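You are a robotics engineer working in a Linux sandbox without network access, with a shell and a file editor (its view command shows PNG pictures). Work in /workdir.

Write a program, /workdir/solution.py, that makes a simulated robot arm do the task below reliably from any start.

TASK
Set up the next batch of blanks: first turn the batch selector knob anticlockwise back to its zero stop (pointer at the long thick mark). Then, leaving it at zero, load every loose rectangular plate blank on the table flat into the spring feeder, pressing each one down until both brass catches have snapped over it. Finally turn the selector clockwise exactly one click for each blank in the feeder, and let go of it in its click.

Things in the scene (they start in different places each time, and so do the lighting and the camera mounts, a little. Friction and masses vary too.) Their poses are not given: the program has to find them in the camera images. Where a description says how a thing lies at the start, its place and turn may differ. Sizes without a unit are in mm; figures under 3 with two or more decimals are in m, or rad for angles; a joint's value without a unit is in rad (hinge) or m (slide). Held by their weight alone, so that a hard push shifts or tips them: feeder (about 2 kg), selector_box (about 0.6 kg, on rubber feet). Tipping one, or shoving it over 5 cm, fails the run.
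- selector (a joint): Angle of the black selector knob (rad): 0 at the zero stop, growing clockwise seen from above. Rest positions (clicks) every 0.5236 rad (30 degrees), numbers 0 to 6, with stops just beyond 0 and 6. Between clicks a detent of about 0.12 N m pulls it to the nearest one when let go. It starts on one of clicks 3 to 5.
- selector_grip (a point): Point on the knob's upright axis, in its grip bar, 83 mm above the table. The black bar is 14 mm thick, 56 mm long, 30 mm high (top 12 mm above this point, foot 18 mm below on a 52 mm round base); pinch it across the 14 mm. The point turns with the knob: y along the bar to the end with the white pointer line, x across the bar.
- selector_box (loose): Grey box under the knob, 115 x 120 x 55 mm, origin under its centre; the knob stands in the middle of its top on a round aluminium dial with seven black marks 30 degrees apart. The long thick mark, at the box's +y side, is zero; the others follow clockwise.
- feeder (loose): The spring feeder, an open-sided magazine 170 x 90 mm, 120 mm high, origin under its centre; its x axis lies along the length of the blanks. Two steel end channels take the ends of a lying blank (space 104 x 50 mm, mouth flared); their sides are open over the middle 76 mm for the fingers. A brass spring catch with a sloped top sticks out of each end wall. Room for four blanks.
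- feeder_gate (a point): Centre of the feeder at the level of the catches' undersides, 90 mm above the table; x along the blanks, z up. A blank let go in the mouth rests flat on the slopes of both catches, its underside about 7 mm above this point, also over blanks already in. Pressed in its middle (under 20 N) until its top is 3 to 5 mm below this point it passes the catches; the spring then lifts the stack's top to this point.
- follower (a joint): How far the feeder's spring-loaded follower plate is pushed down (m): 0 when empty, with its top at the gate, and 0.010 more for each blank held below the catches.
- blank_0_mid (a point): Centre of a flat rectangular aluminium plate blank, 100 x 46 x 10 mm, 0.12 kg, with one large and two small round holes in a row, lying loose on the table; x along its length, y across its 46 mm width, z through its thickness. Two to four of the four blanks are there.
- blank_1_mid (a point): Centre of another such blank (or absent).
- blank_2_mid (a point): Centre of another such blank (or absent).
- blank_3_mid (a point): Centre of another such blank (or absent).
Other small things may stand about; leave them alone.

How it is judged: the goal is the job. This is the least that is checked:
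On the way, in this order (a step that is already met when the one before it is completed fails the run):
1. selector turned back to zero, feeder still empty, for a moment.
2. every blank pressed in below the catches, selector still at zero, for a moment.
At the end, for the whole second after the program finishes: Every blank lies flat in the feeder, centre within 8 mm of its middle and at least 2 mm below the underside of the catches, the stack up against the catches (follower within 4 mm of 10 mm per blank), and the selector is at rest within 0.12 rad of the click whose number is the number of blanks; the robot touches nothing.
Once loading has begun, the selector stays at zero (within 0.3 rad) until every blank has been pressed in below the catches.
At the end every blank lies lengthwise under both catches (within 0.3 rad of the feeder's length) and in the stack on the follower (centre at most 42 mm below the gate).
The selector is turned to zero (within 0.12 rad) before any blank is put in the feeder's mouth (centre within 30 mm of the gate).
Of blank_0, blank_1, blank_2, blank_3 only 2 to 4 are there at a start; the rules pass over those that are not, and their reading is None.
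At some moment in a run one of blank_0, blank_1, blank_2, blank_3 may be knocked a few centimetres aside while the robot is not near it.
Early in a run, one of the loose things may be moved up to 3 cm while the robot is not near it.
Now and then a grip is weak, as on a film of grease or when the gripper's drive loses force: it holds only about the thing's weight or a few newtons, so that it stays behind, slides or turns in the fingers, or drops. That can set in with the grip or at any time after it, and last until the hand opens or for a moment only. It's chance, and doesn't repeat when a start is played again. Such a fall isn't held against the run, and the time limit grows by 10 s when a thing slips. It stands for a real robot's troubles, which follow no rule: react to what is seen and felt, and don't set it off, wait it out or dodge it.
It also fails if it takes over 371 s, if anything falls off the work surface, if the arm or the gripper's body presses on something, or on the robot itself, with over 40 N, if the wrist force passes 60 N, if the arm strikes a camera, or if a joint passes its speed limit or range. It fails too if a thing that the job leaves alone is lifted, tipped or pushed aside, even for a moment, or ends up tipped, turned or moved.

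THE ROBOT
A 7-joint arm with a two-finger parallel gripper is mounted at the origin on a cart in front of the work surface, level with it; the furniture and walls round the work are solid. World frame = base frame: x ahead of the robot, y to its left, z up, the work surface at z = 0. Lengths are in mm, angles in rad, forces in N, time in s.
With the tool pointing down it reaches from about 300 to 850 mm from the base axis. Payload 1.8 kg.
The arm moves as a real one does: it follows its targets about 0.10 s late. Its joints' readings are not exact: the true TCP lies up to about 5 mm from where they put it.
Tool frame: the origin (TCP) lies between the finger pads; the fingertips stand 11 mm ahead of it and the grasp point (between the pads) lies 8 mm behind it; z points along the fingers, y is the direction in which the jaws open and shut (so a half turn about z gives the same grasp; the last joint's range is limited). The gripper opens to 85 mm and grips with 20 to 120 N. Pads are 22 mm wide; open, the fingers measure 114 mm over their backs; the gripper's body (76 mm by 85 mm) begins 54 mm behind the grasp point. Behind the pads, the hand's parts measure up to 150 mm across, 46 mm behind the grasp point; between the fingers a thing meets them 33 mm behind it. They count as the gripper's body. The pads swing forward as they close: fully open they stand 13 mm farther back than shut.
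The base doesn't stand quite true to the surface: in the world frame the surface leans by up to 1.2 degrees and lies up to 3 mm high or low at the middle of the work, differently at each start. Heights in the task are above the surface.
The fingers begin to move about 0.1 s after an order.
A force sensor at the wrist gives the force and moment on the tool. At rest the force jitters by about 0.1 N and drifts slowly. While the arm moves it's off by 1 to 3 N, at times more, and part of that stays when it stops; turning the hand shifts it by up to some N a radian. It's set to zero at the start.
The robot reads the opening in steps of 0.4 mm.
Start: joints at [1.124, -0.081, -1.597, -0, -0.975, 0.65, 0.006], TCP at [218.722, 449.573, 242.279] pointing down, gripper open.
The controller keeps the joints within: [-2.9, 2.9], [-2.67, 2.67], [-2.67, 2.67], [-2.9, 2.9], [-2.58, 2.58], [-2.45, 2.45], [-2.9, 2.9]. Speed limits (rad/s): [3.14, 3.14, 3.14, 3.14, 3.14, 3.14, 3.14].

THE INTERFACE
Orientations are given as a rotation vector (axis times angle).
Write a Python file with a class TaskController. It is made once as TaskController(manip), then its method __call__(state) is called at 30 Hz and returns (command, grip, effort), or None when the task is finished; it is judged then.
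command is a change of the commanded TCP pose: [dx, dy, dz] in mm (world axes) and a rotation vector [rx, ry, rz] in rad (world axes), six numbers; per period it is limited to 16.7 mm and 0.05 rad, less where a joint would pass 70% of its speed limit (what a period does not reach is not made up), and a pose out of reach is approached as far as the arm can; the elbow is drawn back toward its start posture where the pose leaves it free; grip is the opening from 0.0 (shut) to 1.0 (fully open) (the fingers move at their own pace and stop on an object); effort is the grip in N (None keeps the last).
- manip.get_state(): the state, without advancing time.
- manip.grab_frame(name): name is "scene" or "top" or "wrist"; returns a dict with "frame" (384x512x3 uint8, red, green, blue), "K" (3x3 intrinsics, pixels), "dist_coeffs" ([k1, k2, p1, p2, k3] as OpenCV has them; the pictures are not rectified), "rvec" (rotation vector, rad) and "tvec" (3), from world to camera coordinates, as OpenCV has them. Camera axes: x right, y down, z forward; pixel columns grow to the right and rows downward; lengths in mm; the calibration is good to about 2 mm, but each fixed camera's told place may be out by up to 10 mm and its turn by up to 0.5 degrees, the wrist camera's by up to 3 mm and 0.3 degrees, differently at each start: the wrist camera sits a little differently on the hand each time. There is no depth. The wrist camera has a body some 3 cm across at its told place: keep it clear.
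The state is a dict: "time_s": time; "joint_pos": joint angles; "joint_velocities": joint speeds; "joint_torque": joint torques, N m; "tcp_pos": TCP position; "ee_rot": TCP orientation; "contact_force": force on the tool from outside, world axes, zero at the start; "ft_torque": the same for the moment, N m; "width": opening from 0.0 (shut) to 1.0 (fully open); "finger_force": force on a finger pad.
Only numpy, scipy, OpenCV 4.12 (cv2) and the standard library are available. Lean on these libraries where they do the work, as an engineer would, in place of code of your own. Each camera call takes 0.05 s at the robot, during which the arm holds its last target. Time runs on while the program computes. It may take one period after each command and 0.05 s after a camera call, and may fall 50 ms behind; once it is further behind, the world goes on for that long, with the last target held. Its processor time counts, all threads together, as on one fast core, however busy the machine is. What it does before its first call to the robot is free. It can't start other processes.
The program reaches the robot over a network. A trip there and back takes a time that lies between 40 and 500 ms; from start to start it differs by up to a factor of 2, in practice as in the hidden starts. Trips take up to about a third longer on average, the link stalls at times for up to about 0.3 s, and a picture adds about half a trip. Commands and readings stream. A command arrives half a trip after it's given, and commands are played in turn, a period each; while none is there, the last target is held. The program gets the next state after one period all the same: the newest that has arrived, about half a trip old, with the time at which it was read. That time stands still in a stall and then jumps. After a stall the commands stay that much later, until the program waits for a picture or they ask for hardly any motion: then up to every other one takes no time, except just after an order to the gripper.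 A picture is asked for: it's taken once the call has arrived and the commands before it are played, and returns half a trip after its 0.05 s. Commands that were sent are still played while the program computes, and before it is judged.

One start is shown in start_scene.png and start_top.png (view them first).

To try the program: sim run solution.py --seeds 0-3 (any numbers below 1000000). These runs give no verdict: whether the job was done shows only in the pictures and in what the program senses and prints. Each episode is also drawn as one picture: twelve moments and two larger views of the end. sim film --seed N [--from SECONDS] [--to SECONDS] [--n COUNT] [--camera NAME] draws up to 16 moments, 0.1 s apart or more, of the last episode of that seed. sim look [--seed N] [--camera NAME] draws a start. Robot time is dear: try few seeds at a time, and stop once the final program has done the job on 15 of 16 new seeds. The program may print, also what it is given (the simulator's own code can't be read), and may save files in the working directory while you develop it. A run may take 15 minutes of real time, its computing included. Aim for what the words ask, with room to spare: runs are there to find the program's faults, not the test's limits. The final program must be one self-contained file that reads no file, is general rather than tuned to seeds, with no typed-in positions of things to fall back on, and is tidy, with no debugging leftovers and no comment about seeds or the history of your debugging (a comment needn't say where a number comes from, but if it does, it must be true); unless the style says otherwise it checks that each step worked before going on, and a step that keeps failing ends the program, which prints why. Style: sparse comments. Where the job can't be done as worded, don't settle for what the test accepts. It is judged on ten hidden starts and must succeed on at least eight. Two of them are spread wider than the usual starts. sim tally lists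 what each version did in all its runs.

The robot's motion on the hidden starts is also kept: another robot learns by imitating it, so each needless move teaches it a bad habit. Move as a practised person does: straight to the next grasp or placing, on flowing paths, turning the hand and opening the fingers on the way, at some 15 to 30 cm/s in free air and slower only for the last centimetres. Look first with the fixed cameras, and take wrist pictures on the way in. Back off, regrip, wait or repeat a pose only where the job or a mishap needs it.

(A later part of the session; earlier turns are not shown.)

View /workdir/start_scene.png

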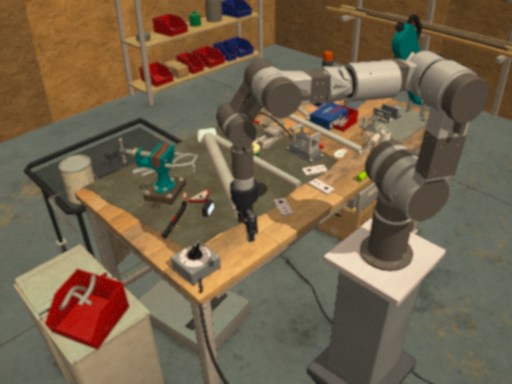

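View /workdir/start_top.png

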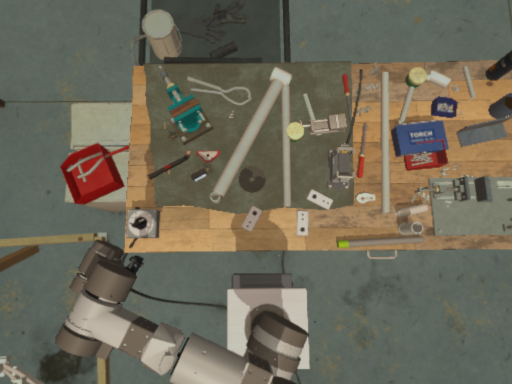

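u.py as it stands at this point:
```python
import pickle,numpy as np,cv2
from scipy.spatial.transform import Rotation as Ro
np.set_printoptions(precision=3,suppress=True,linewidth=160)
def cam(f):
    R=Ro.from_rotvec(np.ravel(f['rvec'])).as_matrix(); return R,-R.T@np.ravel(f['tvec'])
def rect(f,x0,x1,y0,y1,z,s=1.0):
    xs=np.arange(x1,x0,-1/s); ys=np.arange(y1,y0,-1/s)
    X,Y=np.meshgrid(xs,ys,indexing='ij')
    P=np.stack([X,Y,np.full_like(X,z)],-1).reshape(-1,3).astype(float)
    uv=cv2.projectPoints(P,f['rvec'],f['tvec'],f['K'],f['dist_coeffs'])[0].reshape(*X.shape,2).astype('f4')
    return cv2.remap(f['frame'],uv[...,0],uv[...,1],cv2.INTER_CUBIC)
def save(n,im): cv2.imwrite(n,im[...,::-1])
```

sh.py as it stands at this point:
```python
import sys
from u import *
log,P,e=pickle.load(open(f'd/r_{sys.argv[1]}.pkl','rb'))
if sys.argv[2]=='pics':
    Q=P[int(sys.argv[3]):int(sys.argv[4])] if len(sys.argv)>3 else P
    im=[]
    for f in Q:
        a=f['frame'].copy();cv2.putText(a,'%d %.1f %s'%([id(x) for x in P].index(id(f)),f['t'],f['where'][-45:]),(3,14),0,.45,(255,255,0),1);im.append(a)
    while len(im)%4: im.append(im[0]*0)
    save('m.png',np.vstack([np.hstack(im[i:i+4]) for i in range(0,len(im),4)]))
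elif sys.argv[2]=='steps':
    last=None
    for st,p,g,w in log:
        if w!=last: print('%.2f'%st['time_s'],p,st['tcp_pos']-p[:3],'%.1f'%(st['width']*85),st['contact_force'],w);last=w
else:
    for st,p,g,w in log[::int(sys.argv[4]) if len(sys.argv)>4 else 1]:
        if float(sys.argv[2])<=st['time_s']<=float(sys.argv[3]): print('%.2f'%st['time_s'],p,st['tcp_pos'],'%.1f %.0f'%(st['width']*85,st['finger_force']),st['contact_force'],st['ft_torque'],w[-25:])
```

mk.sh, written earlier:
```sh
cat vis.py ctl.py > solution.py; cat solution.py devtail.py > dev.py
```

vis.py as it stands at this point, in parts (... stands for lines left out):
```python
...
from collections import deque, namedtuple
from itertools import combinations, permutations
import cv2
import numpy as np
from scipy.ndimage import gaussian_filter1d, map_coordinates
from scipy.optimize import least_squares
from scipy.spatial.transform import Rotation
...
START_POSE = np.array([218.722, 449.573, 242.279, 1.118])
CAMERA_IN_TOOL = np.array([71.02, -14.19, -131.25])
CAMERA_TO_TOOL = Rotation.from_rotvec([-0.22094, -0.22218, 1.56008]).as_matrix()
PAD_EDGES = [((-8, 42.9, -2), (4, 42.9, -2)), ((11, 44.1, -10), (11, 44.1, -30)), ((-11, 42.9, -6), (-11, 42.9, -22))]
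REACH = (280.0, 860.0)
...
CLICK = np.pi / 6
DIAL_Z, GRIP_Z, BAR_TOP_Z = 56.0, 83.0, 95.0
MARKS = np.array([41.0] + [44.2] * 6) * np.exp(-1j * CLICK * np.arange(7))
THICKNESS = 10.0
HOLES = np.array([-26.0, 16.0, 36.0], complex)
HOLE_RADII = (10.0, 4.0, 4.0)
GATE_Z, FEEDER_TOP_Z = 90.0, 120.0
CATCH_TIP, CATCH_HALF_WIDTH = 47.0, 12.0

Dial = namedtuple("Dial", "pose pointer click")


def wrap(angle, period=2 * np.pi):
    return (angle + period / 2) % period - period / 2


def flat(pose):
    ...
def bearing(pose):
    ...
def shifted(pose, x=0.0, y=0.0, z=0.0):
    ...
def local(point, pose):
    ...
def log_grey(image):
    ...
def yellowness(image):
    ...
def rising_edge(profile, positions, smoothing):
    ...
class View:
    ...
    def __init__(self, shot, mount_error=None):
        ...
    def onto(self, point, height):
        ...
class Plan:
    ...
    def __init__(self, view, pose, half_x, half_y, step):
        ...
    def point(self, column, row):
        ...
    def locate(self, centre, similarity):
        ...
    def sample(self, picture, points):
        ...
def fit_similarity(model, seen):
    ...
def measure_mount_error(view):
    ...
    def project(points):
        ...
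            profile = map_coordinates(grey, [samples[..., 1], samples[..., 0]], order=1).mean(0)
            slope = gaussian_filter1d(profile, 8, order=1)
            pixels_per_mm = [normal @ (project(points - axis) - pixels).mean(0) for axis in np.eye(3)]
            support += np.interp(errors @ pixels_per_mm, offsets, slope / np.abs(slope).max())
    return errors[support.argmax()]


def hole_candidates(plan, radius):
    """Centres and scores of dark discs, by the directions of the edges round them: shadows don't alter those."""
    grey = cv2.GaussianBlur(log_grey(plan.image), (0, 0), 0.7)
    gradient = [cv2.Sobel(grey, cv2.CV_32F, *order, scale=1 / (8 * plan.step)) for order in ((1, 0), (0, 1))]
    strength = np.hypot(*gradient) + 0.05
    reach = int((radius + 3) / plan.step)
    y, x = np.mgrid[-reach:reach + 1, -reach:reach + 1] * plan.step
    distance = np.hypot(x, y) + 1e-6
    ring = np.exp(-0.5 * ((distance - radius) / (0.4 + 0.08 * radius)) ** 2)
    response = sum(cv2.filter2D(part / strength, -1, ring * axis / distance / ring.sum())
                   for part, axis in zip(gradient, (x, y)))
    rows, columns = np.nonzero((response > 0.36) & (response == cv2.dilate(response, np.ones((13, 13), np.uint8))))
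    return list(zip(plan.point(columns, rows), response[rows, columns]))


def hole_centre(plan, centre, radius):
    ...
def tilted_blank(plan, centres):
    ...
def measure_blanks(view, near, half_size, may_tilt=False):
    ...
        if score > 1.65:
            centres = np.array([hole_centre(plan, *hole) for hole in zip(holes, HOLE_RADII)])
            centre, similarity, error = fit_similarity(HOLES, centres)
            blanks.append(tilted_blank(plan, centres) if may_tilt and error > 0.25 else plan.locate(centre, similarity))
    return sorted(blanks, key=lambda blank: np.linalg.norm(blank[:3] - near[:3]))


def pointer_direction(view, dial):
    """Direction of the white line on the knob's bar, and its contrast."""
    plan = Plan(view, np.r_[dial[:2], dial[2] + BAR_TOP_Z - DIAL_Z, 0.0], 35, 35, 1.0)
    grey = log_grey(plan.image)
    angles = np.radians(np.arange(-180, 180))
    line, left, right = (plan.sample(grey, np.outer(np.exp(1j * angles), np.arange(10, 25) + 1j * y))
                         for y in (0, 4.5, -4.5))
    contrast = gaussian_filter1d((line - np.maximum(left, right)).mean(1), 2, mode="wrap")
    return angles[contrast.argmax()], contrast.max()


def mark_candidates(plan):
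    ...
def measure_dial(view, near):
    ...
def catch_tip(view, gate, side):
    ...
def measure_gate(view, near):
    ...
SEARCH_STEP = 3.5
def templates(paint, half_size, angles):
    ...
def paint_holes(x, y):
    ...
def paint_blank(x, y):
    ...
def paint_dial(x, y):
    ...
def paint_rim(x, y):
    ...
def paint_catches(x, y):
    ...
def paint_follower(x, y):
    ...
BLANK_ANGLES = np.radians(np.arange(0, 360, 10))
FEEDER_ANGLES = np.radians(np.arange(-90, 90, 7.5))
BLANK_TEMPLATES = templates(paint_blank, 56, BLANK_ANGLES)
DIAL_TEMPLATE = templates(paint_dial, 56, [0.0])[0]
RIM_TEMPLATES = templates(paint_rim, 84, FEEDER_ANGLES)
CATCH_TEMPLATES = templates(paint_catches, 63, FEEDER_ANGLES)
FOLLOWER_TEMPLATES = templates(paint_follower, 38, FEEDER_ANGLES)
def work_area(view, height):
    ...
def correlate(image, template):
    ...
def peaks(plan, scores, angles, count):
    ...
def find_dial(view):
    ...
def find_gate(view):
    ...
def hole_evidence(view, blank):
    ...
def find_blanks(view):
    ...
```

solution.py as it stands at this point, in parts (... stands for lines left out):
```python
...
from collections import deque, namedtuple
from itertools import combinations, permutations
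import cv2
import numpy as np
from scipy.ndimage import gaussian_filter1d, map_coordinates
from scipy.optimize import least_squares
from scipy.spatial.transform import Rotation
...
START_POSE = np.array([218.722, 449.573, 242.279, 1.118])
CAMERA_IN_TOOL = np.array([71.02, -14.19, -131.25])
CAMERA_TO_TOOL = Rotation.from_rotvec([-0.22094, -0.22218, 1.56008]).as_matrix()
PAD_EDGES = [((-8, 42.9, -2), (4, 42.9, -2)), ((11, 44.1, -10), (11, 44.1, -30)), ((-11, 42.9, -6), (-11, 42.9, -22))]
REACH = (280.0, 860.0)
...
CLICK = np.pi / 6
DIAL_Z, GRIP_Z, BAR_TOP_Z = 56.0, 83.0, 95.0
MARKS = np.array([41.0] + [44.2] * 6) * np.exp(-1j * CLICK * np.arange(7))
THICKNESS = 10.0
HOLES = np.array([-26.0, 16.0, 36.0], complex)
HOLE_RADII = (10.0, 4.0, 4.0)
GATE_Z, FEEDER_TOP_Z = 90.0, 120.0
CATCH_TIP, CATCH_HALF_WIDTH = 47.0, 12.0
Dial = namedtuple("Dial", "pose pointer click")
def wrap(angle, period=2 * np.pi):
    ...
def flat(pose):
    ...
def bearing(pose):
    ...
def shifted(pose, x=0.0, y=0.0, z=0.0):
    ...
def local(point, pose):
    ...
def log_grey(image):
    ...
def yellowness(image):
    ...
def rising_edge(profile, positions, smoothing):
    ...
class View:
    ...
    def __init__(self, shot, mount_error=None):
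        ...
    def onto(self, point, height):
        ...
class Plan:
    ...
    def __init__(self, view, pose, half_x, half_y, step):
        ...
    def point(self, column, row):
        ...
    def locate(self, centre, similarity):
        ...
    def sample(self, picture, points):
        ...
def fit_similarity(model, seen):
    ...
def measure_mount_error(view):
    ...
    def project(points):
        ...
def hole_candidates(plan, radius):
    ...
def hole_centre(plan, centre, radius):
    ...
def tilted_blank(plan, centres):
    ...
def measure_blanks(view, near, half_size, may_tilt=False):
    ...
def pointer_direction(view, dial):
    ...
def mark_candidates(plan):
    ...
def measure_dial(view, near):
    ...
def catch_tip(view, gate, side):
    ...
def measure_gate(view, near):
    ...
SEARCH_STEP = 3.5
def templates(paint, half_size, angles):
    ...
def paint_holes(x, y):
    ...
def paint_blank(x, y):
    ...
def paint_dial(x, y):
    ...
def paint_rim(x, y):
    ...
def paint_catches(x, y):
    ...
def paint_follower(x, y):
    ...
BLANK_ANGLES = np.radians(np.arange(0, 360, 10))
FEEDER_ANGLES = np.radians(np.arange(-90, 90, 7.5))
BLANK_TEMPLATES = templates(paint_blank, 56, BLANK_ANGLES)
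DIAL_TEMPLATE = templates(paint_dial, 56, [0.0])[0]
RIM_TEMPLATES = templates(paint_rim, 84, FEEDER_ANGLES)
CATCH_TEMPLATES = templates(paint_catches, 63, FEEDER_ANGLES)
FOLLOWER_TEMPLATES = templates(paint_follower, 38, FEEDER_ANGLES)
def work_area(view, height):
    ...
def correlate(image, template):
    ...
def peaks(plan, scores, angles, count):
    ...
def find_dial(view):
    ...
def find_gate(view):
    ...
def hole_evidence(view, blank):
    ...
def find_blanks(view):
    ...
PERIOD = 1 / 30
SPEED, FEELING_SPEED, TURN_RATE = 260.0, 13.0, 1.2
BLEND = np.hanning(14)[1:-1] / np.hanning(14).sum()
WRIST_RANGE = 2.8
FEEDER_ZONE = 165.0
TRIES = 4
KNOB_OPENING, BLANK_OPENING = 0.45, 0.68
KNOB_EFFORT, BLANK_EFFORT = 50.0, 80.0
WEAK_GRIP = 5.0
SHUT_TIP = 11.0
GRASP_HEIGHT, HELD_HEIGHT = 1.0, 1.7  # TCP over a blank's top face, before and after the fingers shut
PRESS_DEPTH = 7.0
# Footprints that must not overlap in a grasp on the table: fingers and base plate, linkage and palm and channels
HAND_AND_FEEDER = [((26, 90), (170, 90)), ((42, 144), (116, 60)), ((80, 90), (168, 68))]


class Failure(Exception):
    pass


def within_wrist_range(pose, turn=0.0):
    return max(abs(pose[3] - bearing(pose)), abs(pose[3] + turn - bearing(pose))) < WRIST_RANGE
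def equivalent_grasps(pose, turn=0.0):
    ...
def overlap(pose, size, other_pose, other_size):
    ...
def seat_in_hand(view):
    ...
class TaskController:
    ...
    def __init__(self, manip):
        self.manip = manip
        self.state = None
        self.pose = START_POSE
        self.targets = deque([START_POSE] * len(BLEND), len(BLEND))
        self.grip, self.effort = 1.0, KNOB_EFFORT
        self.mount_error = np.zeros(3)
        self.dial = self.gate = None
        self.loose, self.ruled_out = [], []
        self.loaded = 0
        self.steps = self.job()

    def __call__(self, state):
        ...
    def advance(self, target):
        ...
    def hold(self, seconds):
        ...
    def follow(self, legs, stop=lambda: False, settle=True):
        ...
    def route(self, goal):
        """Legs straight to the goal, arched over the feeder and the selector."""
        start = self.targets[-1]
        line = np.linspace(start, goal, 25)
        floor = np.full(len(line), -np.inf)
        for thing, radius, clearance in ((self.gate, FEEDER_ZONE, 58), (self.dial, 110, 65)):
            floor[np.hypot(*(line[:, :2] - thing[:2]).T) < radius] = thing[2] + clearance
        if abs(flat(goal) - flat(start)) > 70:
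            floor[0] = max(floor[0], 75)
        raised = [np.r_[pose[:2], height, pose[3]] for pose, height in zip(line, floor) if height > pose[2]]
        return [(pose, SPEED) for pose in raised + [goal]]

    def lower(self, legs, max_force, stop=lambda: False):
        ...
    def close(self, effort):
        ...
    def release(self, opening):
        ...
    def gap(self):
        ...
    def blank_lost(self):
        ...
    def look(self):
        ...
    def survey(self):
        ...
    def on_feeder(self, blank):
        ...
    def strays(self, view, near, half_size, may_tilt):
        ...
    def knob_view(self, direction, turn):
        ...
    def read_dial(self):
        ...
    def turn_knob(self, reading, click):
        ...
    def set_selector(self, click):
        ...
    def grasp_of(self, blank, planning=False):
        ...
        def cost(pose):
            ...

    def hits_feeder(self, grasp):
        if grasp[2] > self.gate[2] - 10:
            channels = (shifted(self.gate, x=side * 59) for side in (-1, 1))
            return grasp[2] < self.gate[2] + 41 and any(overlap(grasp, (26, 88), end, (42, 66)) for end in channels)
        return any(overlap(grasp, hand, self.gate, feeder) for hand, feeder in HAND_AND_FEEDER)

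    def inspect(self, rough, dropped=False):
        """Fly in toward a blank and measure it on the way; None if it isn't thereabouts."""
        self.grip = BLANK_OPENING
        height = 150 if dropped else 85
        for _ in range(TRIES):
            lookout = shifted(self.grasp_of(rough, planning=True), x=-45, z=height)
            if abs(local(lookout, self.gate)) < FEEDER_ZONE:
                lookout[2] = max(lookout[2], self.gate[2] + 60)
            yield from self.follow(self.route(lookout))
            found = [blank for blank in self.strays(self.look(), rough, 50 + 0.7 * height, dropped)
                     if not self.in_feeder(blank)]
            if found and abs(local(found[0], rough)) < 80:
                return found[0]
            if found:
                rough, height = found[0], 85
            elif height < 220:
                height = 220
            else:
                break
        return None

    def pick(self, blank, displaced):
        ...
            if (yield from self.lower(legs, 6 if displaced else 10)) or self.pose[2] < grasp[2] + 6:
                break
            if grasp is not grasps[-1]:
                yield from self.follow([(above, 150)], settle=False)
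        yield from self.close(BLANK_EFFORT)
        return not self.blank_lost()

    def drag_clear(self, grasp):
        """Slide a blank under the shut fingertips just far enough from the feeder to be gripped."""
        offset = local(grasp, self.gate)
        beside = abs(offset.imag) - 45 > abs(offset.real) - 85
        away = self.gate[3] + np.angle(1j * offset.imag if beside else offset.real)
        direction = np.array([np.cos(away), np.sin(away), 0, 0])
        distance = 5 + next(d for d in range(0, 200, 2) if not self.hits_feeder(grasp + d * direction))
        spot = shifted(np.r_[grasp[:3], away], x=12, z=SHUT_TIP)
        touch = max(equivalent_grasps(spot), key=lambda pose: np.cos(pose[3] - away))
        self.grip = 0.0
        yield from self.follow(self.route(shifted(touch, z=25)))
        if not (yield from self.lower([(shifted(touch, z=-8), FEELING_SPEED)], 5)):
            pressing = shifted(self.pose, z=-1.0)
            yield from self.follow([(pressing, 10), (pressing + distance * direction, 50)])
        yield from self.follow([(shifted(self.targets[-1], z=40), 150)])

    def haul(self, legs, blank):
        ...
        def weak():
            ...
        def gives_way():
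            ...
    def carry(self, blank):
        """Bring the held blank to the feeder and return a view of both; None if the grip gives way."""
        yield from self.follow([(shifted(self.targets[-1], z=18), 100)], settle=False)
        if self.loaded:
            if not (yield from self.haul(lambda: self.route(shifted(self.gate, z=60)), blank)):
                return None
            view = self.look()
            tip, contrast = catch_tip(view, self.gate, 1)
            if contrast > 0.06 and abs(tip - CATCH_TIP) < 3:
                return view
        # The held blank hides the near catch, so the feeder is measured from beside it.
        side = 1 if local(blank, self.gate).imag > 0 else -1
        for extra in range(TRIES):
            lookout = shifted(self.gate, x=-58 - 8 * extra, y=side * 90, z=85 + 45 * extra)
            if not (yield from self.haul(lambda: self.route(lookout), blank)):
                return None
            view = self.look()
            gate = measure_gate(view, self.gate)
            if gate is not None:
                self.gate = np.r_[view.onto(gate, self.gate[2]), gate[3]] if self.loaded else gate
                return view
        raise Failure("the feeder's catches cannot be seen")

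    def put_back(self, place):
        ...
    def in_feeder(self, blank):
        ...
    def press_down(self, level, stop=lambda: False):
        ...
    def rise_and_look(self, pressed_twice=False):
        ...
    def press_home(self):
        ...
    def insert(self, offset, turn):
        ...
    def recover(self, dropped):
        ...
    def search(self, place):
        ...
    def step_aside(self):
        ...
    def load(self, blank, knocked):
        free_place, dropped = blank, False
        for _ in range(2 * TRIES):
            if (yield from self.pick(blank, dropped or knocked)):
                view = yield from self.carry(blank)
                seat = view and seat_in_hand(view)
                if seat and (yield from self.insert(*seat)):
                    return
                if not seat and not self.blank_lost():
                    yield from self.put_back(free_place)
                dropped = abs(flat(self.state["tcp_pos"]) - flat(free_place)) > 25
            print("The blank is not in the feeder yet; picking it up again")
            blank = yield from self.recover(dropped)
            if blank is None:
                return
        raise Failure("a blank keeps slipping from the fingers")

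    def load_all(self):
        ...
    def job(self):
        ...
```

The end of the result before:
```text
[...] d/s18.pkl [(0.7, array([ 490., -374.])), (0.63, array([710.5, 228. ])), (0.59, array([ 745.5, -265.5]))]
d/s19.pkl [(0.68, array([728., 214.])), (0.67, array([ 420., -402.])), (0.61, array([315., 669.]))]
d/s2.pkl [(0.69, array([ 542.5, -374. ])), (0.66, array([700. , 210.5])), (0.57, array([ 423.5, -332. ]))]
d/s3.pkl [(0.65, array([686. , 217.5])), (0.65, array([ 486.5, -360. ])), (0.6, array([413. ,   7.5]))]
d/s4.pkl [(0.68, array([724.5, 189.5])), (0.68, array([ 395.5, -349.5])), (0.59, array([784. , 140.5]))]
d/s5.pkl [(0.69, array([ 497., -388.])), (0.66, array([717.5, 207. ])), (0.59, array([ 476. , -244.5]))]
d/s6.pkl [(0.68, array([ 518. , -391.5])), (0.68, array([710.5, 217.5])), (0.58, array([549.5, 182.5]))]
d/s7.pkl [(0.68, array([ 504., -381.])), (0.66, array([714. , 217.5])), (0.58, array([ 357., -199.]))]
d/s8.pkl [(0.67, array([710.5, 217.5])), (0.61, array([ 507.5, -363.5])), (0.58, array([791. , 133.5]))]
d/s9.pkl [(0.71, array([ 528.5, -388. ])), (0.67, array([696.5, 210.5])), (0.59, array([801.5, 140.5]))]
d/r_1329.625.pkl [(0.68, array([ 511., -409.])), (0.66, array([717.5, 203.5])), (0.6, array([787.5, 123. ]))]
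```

```bash
cd /workdir; python3 - <<'E'
s=open('vis.py').read()
def R(a,b):
    global s
    assert a in s,a
    s=s.replace(a,b)
R("CATCH_TIP, CATCH_HALF_WIDTH = 47.0, 12.0\n","CATCH_TIP, CATCH_HALF_WIDTH = 47.0, 12.0\nPOST_Z, POST_BORE, POST_RADIUS = 70.0, 16.0, 19.5  # the open, upright tube of the frame on the bench\n")
R("def pointer_direction(",'''def find_post(view, blank):
    """Top of the upright tube, if it stands near the blank."""
    plan = Plan(view, np.r_[blank[:2], blank[2] + POST_Z - THICKNESS, 0.0], 130, 130, 1.0)
    grey = log_grey(plan.image)
    rays = np.exp(2j * np.pi * np.arange(36) / 36)
    best, best_share = None, 0.6
    for centre, _ in hole_candidates(plan, POST_BORE):
        profiles = plan.sample(grey, centre + np.outer(rays, np.arange(POST_BORE - 3, POST_RADIUS + 4, 0.5)))
        bright_rim = profiles.max(1) - np.maximum(profiles[:, 0], profiles[:, -1]) > 0.1
        DBG.append((shifted(plan.pose, centre.real, centre.imag)[:2].round(), round(float(_),2), round(float(bright_rim.mean()),2)))
        if bright_rim.mean() > best_share:
            best, best_share = shifted(plan.pose, centre.real, centre.imag), bright_rim.mean()
    return best
DBG=[]

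def pointer_direction(''')
open('vis.py','w').write(s)
E
cat > t9.py <<'E'
from u import *
from vis import *
import glob,time
for k in sorted(glob.glob('d/r_*')):
  log,P,e=pickle.load(open(k,'rb'))
  for f in P:
    if 'inspect' in f['where']:
      v=View(f,e);near=shifted(f['pose'],45);near[2]=10
      B=measure_blanks(v,near,130)
      if not B: continue
      b=B[0];b[3]=f['pose'][3];DBG.clear();t=time.process_time();p=find_post(v,b);t=time.process_time()-t
      l=local(np.array([520,205]),b)
      if abs(l)<150 or DBG: print(k[4:12],np.round(l),p is not None,DBG,'%.3f'%t)
E
python3 t9.py
```

```text
1297.842 (113-16j) False [] 0.042
1311.383 (103+4j) False [] 0.053
1315.166 (-53+105j) True [(array([517., 200.]), 0.48, 1.0)] 0.049
1318.869 (-49-94j) False [] 0.052
1318.869 (111+613j) False [(array([ 511., -446.]), 0.4, 0.0)] 0.055
1318.869 (2+137j) True [(array([516., 202.]), 0.39, 0.86)] 0.051
1318.869 (11+143j) True [(array([517., 203.]), 0.37, 0.72)] 0.037
1329.625 (23+76j) True [(array([517., 200.]), 0.46, 1.0)] 0.043
1330.535 (82+108j) False [] 0.041
1330.535 (84+108j) False [] 0.042
1330.535 (85+108j) False [] 0.043
1332.365 (124+73j) False [(array([381., 214.]), 0.4, 0.0), (array([434., 220.]), 0.41, 0.17)] 0.054
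1333.121 (103+52j) False [] 0.042
1333.121 (104+52j) False [] 0.043
1334.305 (100+72j) False [] 0.040
1334.305 (65+72j) False [] 0.040
1337.606 (83+73j) False [] 0.047
1342.085 (51+110j) True [(array([517., 200.]), 0.5, 0.97)] 0.050
1348.679 (125-79j) False [] 0.046
1353.748 (57-138j) False [] 0.044
```

```bash
cd /workdir; python3 - <<'E'
s=open('vis.py').read()
def R(a,b):
    global s
    assert a in s,a
    s=s.replace(a,b)
R("def hole_candidates(plan, radius):","def hole_candidates(plan, radius, min_score=0.36):")
R("(response > 0.36) & (response == cv2.dilate(response, np.ones((13, 13), np.uint8))))","(response > min_score) & is_peak)")
R("    rows, columns = np.nonzero(","    is_peak = response == cv2.dilate(response, np.ones((13, 13), np.uint8))\n    rows, columns = np.nonzero(")
R("hole_candidates(plan, POST_BORE)","hole_candidates(plan, POST_BORE - 1, 0.28)")
R("best_share = None, 0.6","best_share = None, 0.55")
R("        DBG.append(","        if bright_rim.mean()>.25: DBG.append(")
open('vis.py','w').write(s)
E
python3 t9.py; python3 sh.py 1318.869 pics 4 8
```

View /workdir/m.png

```text
1297.842 (113-16j) False [(array([337.,  80.]), 0.31, 0.31)] 0.054
1297.842 (-481-28j) False [(array([ 559., -195.]), 0.31, 0.33), (array([ 398., -173.]), 0.35, 0.33)] 0.044
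1297.842 (-480-9j) False [(array([ 416., -176.]), 0.36, 0.31)] 0.044
1297.842 (-81+444j) False [(array([ 365., -333.]), 0.29, 0.31)] 0.044
1297.842 (342+293j) False [(array([ 405., -348.]), 0.28, 0.44)] 0.060
1311.383 (103+4j) False [] 0.043
1312.613 (18+240j) False [(array([313., -49.]), 0.29, 0.44)] 0.046
1312.613 (-429+339j) False [(array([ 421., -317.]), 0.29, 0.28)] 0.043
1315.166 (-53+105j) True [(array([517., 200.]), 0.47, 1.0)] 0.041
1315.166 (-108+394j) False [(array([ 467., -254.]), 0.36, 0.53)] 0.042
1315.166 (77-393j) False [(array([ 665., -208.]), 0.4, 0.28)] 0.040
1315.166 (-305+261j) False [(array([ 459., -176.]), 0.35, 0.39)] 0.043
1315.166 (109+237j) False [(array([324., -66.]), 0.28, 0.33)] 0.038
1318.869 (-49-94j) True [(array([516., 201.]), 0.4, 0.92)] 0.045
1318.869 (2+137j) True [(array([516., 201.]), 0.37, 0.86)] 0.039
1318.869 (11+143j) True [(array([332.,  77.]), 0.31, 0.31), (array([441., 101.]), 0.37, 0.28), (array([517., 202.]), 0.37, 0.69)] 0.042
1320.572 (441+229j) False [(array([ 482., -378.]), 0.28, 0.31)] 0.037
1320.572 (381+169j) False [(array([ 395., -270.]), 0.34, 0.36)] 0.041
1329.625 (23+76j) True [(array([517., 200.]), 0.51, 1.0)] 0.054
1330.535 (82+108j) False [] 0.044
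1330.535 (84+108j) False [] 0.043
1330.535 (85+108j) False [] 0.041
1330.535 (-315+326j) False [(array([ 321., -174.]), 0.29, 0.31), (array([ 402., -117.]), 0.29, 0.28)] 0.047
1332.365 (124+73j) False [(array([339.,  22.]), 0.29, 0.44)] 0.057
1332.365 (399+29j) False [(array([ 446., -289.]), 0.29, 0.31)] 0.053
1332.365 (247+98j) False [(array([ 437., -163.]), 0.28, 0.44)] 0.047
1333.121 (103+52j) False [(array([303., 152.]), 0.3, 0.44)] 0.051
1333.121 (104+52j) False [(array([305., 153.]), 0.3, 0.47)] 0.042
1333.121 (142+450j) False [(array([ 386., -348.]), 0.32, 0.36)] 0.039
1333.121 (-274+101j) False [(array([345.,  17.]), 0.32, 0.39)] 0.042
1333.121 (63+145j) False [(array([311.,  50.]), 0.29, 0.39), (array([333.,  75.]), 0.29, 0.28)] 0.042
1334.305 (100+72j) False [(array([296., 141.]), 0.28, 0.31)] 0.050
1334.305 (-97+206j) False [(array([462.,  42.]), 0.29, 0.36), (array([439.,  66.]), 0.3, 0.28)] 0.043
1334.305 (65+72j) False [(array([327., 159.]), 0.29, 0.28)] 0.045
1334.305 (-541-162j) False [(array([ 663., -264.]), 0.31, 0.39), (array([ 525., -250.]), 0.38, 0.31)] 0.049
1334.305 (53+465j) False [(array([ 293., -291.]), 0.3, 0.33)] 0.050
1334.305 (-160+21j) False [(array([422., 130.]), 0.31, 0.36)] 0.062
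1337.606 (83+73j) False [] 0.042
1342.085 (51+110j) True [(array([517., 200.]), 0.52, 0.97), (array([301., 201.]), 0.29, 0.42)] 0.046
1342.085 (-387+81j) False [(array([373., -93.]), 0.29, 0.33)] 0.045
1342.085 (-365+150j) False [(array([353., -94.]), 0.34, 0.31)] 0.040
1342.085 (-48+177j) False [(array([340.,  39.]), 0.35, 0.39)] 0.041
1348.679 (125-79j) False [] 0.043
1353.748 (57-138j) False [] 0.045
1353.815 (412+24j) False [(array([ 444., -297.]), 0.31, 0.44), (array([ 418., -276.]), 0.32, 0.31)] 0.054
1353.815 (513+46j) False [(array([ 538., -407.]), 0.31, 0.36), (array([ 518., -378.]), 0.31, 0.33)] 0.054
```

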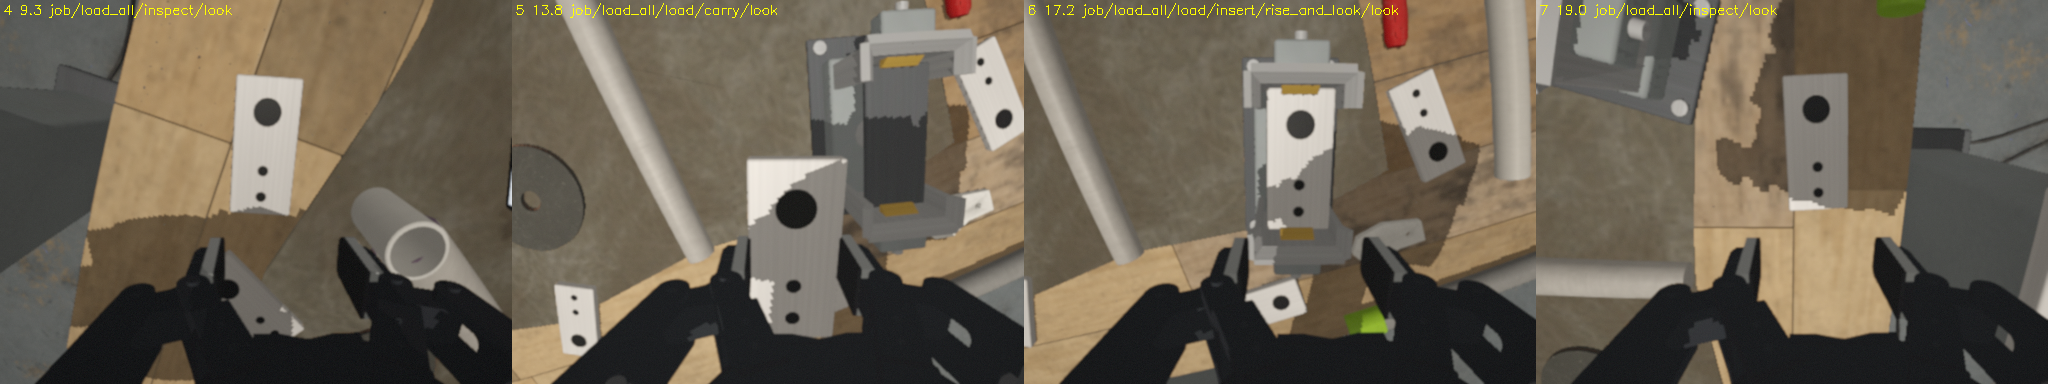

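```bash
cd /workdir; python3 - <<'E'
import re
s=open('vis.py').read()
s=re.sub(r"        if bright_rim.mean\(\)>.25: DBG.*\n","",s).replace("DBG=[]\n","\n").replace("best_share = None, 0.55","best_share = None, 0.65")
open('vis.py','w').write(s)
s=open('ctl.py').read()
def R(a,b):
    global s
    assert a in s,a
    s=s.replace(a,b)
R("self.dial = self.gate = None","self.dial = self.gate = self.post = None")
R('''        """Legs straight to the goal, arched over the feeder and the selector."""''','''        """Legs straight to the goal, arched over the feeder, the selector and the upright tube."""''')
R('''((self.gate, FEEDER_ZONE, 58), (self.dial, 110, 65)):
            floor[np.hypot(*(line[:, :2] - thing[:2]).T) < radius] = thing[2] + clearance''','''((self.gate, FEEDER_ZONE, 58), (self.dial, 110, 65), (self.post, 100, 25)):
            if thing is not None:
                near = np.hypot(*(line[:, :2] - thing[:2]).T) < radius
                floor[near] = np.maximum(floor[near], thing[2] + clearance)''')
R("max(floor[0], 75)","max(floor[0], 85)")
R('''    def inspect(''','''    def is_clear(self, grasp):
        """Whether the hand fits there, beside the feeder, the selector's box and the upright tube."""
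        if self.hits_feeder(grasp) or overlap(grasp, (42, 124), self.dial, (120, 115)):
            return False
        if self.post is None:
            return True
        post = local(self.post, grasp)
        return all(np.hypot(max(abs(post.real) - half_x, 0), max(abs(post.imag) - half_y, 0)) > POST_RADIUS + 3
                   for half_x, half_y in LINKAGE)

    def inspect(''')
R("HAND_AND_FEEDER = [","HAND_AND_FEEDER = [")
R("((80, 90), (168, 68))]\n","((80, 90), (168, 68))]\nLINKAGE = [(15, 70), (21, 55)]  # half sizes of the outer and inner finger links\n")
R('''            found = [blank for blank in self.strays(self.look(), rough, 50 + 0.7 * height, dropped)
                     if not self.in_feeder(blank)]
            if found and abs(local(found[0], rough)) < 80:
''','''            view = self.look()
            found = [blank for blank in self.strays(view, rough, 50 + 0.7 * height, dropped)
                     if not self.in_feeder(blank)]
            if found and abs(local(found[0], rough)) < 80:
                post = find_post(view, found[0])
                self.post = self.post if post is None else post
''')
a=s.index("    def pick(");b=s.index("    def drag_clear")
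s=s[:a]+'''    def pick(self, blank, careful):
        """Grip the blank as near its middle as there is room for; the offset along the hand, or None if not held."""
        middle = self.grasp_of(blank)
        offsets = [x for x in (0, 12, -12, 25, -25, 38, -38) if self.is_clear(shifted(middle, x))]
        if not offsets and self.hits_feeder(middle):
            yield from self.drag_clear(middle)
            return None
        if not offsets:
            raise Failure("there is no room for the hand round a blank")
        self.grip = BLANK_OPENING
        for offset in offsets:
            grasp = shifted(middle, offset)
            yield from self.follow(self.route(shifted(grasp, z=40)), settle=careful)
            legs = [(grasp, FEELING_SPEED)] if careful else [(shifted(grasp, z=12), 130), (grasp, 45)]
            if (yield from self.lower(legs, 6 if careful else 10)) or self.pose[2] < grasp[2] + 6:
                break
            careful = True
            if offset != offsets[-1]:
                yield from self.follow([(shifted(grasp, z=40), 100)])
        yield from self.close(BLANK_EFFORT)
        return None if self.blank_lost() else offset

    def recentre(self, offset):
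        """Slide a blank held off its middle until the middle is where the hand fits, and grip it there."""
        grasp = self.targets[-1]
        yield from self.follow([(shifted(grasp, x=offset, z=1), 60)])
        yield from self.release(BLANK_OPENING)
        yield from self.follow([(grasp, 60)])
        yield from self.close(BLANK_EFFORT)

'''+s[b:]
R('''        yield from self.follow([(shifted(self.targets[-1], z=18), 100)], settle=False)
        if self.loaded:''','''        beside_post = self.post is not None and abs(local(self.post, blank)) < 100
        yield from self.follow([(shifted(self.targets[-1], z=50 if beside_post else 18), 100)], settle=False)
        if self.loaded:''')
R('''            if (yield from self.pick(blank, dropped or knocked)):
''','''            # A blank that was dropped or knocked may lie against something unseen.
            offset = yield from self.pick(blank, careful=dropped or knocked)
            if offset and not dropped:
                yield from self.recentre(offset)
                free_place = blank = shifted(self.grasp_of(blank), offset, z=-GRASP_HEIGHT)
            if offset is not None:
''')
open('ctl.py','w').write(s)
E
sh mk.sh; python3 -m pyflakes solution.py; awk 'length>120' solution.py; sim run dev.py --seeds 100; python3 sh.py 1329.625 steps | sed -n 8,22p | cut -c1-160;  python3 sh.py 1329.625 pics 4 12
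```

View /workdir/m.png

```text
seed 100: ran (61.35 s, 1.05 s of it while the program computed)
  peaks (forces smoothed over 0.04 s; joint_speed as a share of its limit): {'wrist_N': 14.22, 'joint_speed': 0.48}
  printed:
    KEY 1329.625 [ 1.4 -0.4  0.4]
    Loaded 4 blanks and set the selector to 4
seed 100 drawn, picture: /workdir/pics/film_49_100.png
1 run
8.63 [530.871 348.585 157.435   1.677] [2.871 7.622 1.654] 38.1 [ 1.243 -0.191  1.62 ] job/load_all/inspect/follow
11.14 [419.595 163.005  95.969  -0.524] [0.183 1.414 1.292] 57.8 [-2.84   1.387 -0.637] job/load_all/load/pick/follow
11.69 [436.418 164.212  80.282  -0.582] [-16.406  -1.095  16.352] 57.8 [-2.33   1.939 -0.289] job/load_all/load/pick/lower/follow
12.59 [440.93  164.535   8.537  -0.597] [ 0.314 -0.08   1.53 ] 57.8 [-2.404  2.017 -0.268] job/load_all/load/pick/close/hold
12.98 [440.916 164.545   8.538  -0.597] [2.426 0.768 0.981] 43.1 [-0.249  2.527 19.173] job/load_all/load/recentre/follow
13.82 [420.255 178.591   9.537  -0.597] [ 6.85  -1.502  0.233] 43.1 [ 0.786  0.659 10.165] job/load_all/load/recentre/release/hold
14.02 [420.27  178.581   9.536  -0.597] [ 5.556 -0.688  0.244] 43.1 [ 0.504  0.607 10.569] job/load_all/load/recentre/follow
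14.85 [440.93  164.535   8.537  -0.597] [-4.235  2.216 -0.029] 57.8 [-2.65   2.082  0.149] job/load_all/load/recentre/close/hold
15.28 [440.93  164.535   8.566  -0.597] [1.119 0.252 0.667] 43.1 [-1.483  1.455 -1.11 ] job/load_all/load/carry/follow
15.78 [440.93  164.535  43.584  -0.597] [ -2.564  -1.106 -28.377] 43.1 [-2.601  0.815 -2.82 ] job/load_all/load/carry/haul/follow
17.85 [ 593.789 -188.114  174.982   -0.262] [-4.778  5.252  0.271] 43.1 [-1.791 -0.075 -0.168] job/load_all/load/insert/follow
18.55 [ 614.695 -251.397  155.475   -0.27 ] [-14.566  48.275  15.296] 43.1 [-2.634  1.913 -1.011] job/load_all/load/insert/press_down/lower/follow
20.18 [ 623.937 -279.372   81.898   -0.274] [ 0.597 -0.397  0.887] 43.1 [-1.738  0.521  4.301] job/load_all/load/insert/release/hold
20.38 [ 623.937 -279.372   81.947   -0.274] [ 0.476 -0.289  0.219] 43.1 [-1.749  0.643  4.182] job/load_all/load/insert/rise_and_look/follow
21.32 [ 588.368 -269.58   154.182   -0.272] [ 9.986 -0.306  4.427] 57.8 [-3.62   1.166  0.291] job/load_all/inspect/follow
```

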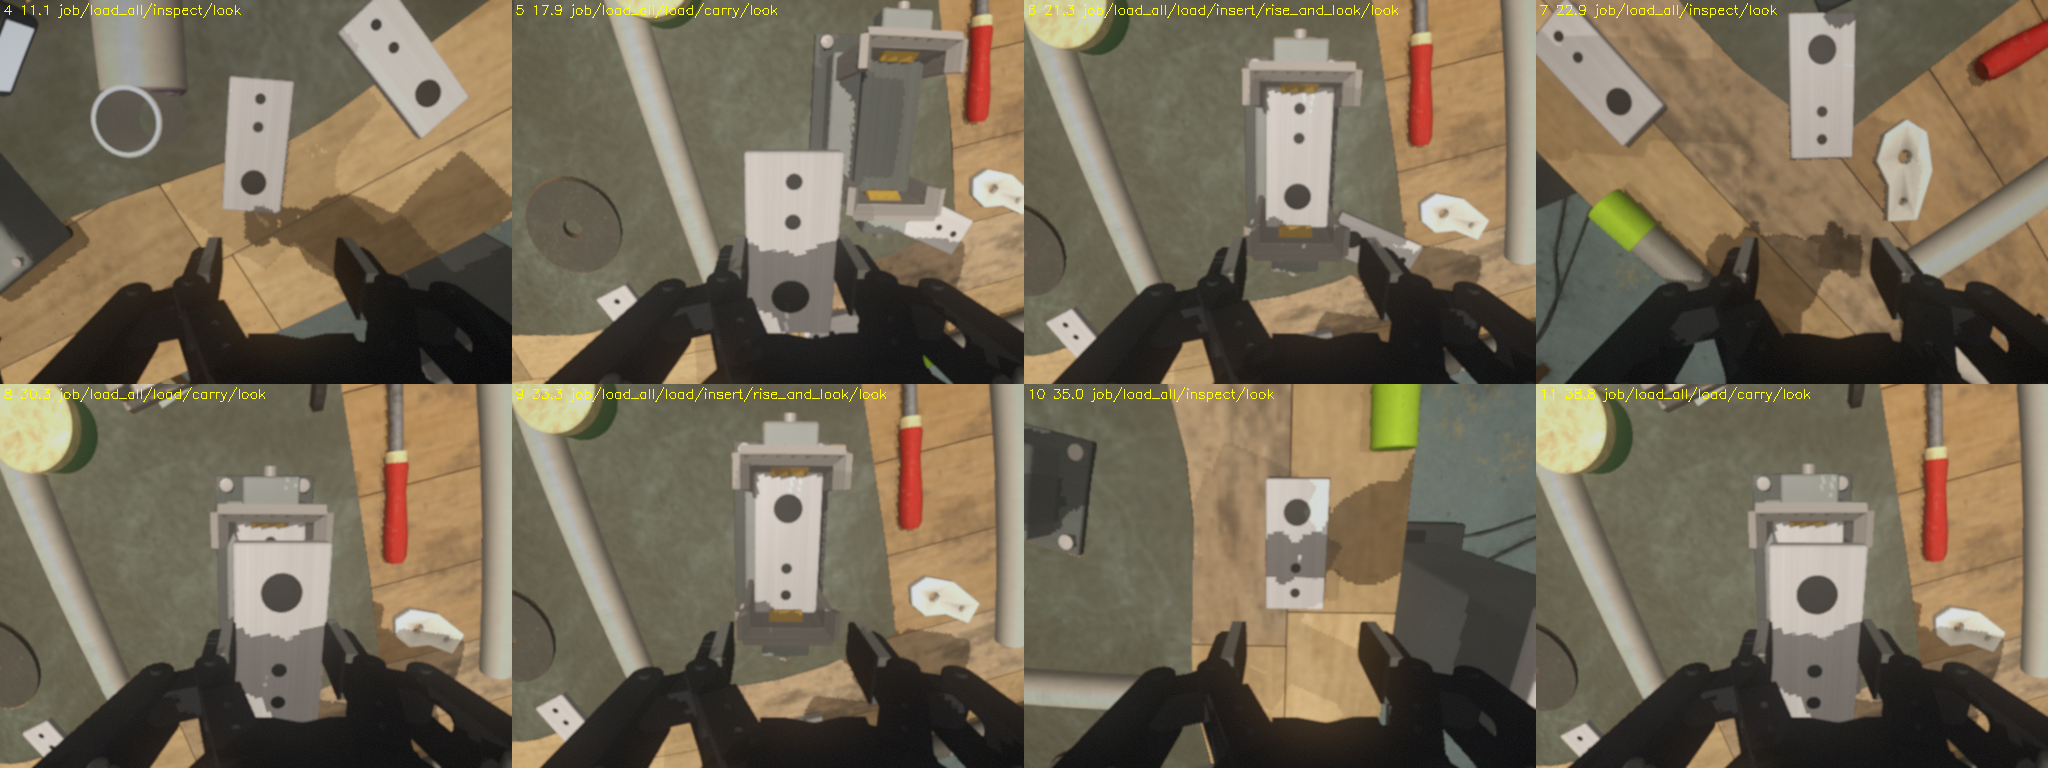

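```bash
cd /workdir; sed -i 's/shifted(grasp, x=offset, z=1), 60/shifted(grasp, x=offset, z=3), 60/' ctl.py; sh mk.sh; md5sum solution.py; sim run solution.py --seeds 200-207 | grep -v -e drawn -e printed
```

```text
f4df7e4a8b3d4ff11609ecc5c570dc93  solution.py
seed 200: ran (53.76 s, 1.02 s of it while the program computed)
  peaks (forces smoothed over 0.04 s; joint_speed as a share of its limit): {'wrist_N': 10.45, 'joint_speed': 0.39}
    Loaded 4 blanks and set the selector to 4
seed 201: ran (47.36 s, 1.07 s of it while the program computed)
  peaks (forces smoothed over 0.04 s; joint_speed as a share of its limit): {'wrist_N': 9.82, 'joint_speed': 0.46}
    Loaded 3 blanks and set the selector to 3
seed 202: ran (42.68 s, 1.02 s of it while the program computed)
  peaks (forces smoothed over 0.04 s; joint_speed as a share of its limit): {'wrist_N': 7.95, 'joint_speed': 0.39}
    Loaded 3 blanks and set the selector to 3
seed 203: ran (56.13 s, 1.38 s of it while the program computed)
  peaks (forces smoothed over 0.04 s; joint_speed as a share of its limit): {'wrist_N': 10.84, 'joint_speed': 0.41}
    The blank is not in the feeder yet; picking it up again
    Loaded 3 blanks and set the selector to 3
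seed 204: ran (35.75 s, 0.77 s of it while the program computed)
  peaks (forces smoothed over 0.04 s; joint_speed as a share of its limit): {'wrist_N': 10.95, 'joint_speed': 0.4}
    Loaded 2 blanks and set the selector to 2
seed 205: ran (61.89 s, 0.86 s of it while the program computed)
  peaks (forces smoothed over 0.04 s; joint_speed as a share of its limit): {'wrist_N': 22.93, 'joint_speed': 0.44}
    The blank is not in the feeder yet; picking it up again
    Loaded 3 blanks and set the selector to 3
seed 206: ran (43.32 s, 0.74 s of it while the program computed)
  peaks (forces smoothed over 0.04 s; joint_speed as a share of its limit): {'wrist_N': 11.15, 'joint_speed': 0.48}
    Loaded 3 blanks and set the selector to 3
seed 207: ran (36.89 s, 0.68 s of it while the program computed)
  peaks (forces smoothed over 0.04 s; joint_speed as a share of its limit): {'wrist_N': 8.09, 'joint_speed': 0.39}
    Loaded 2 blanks and set the selector to 2
8 run
```

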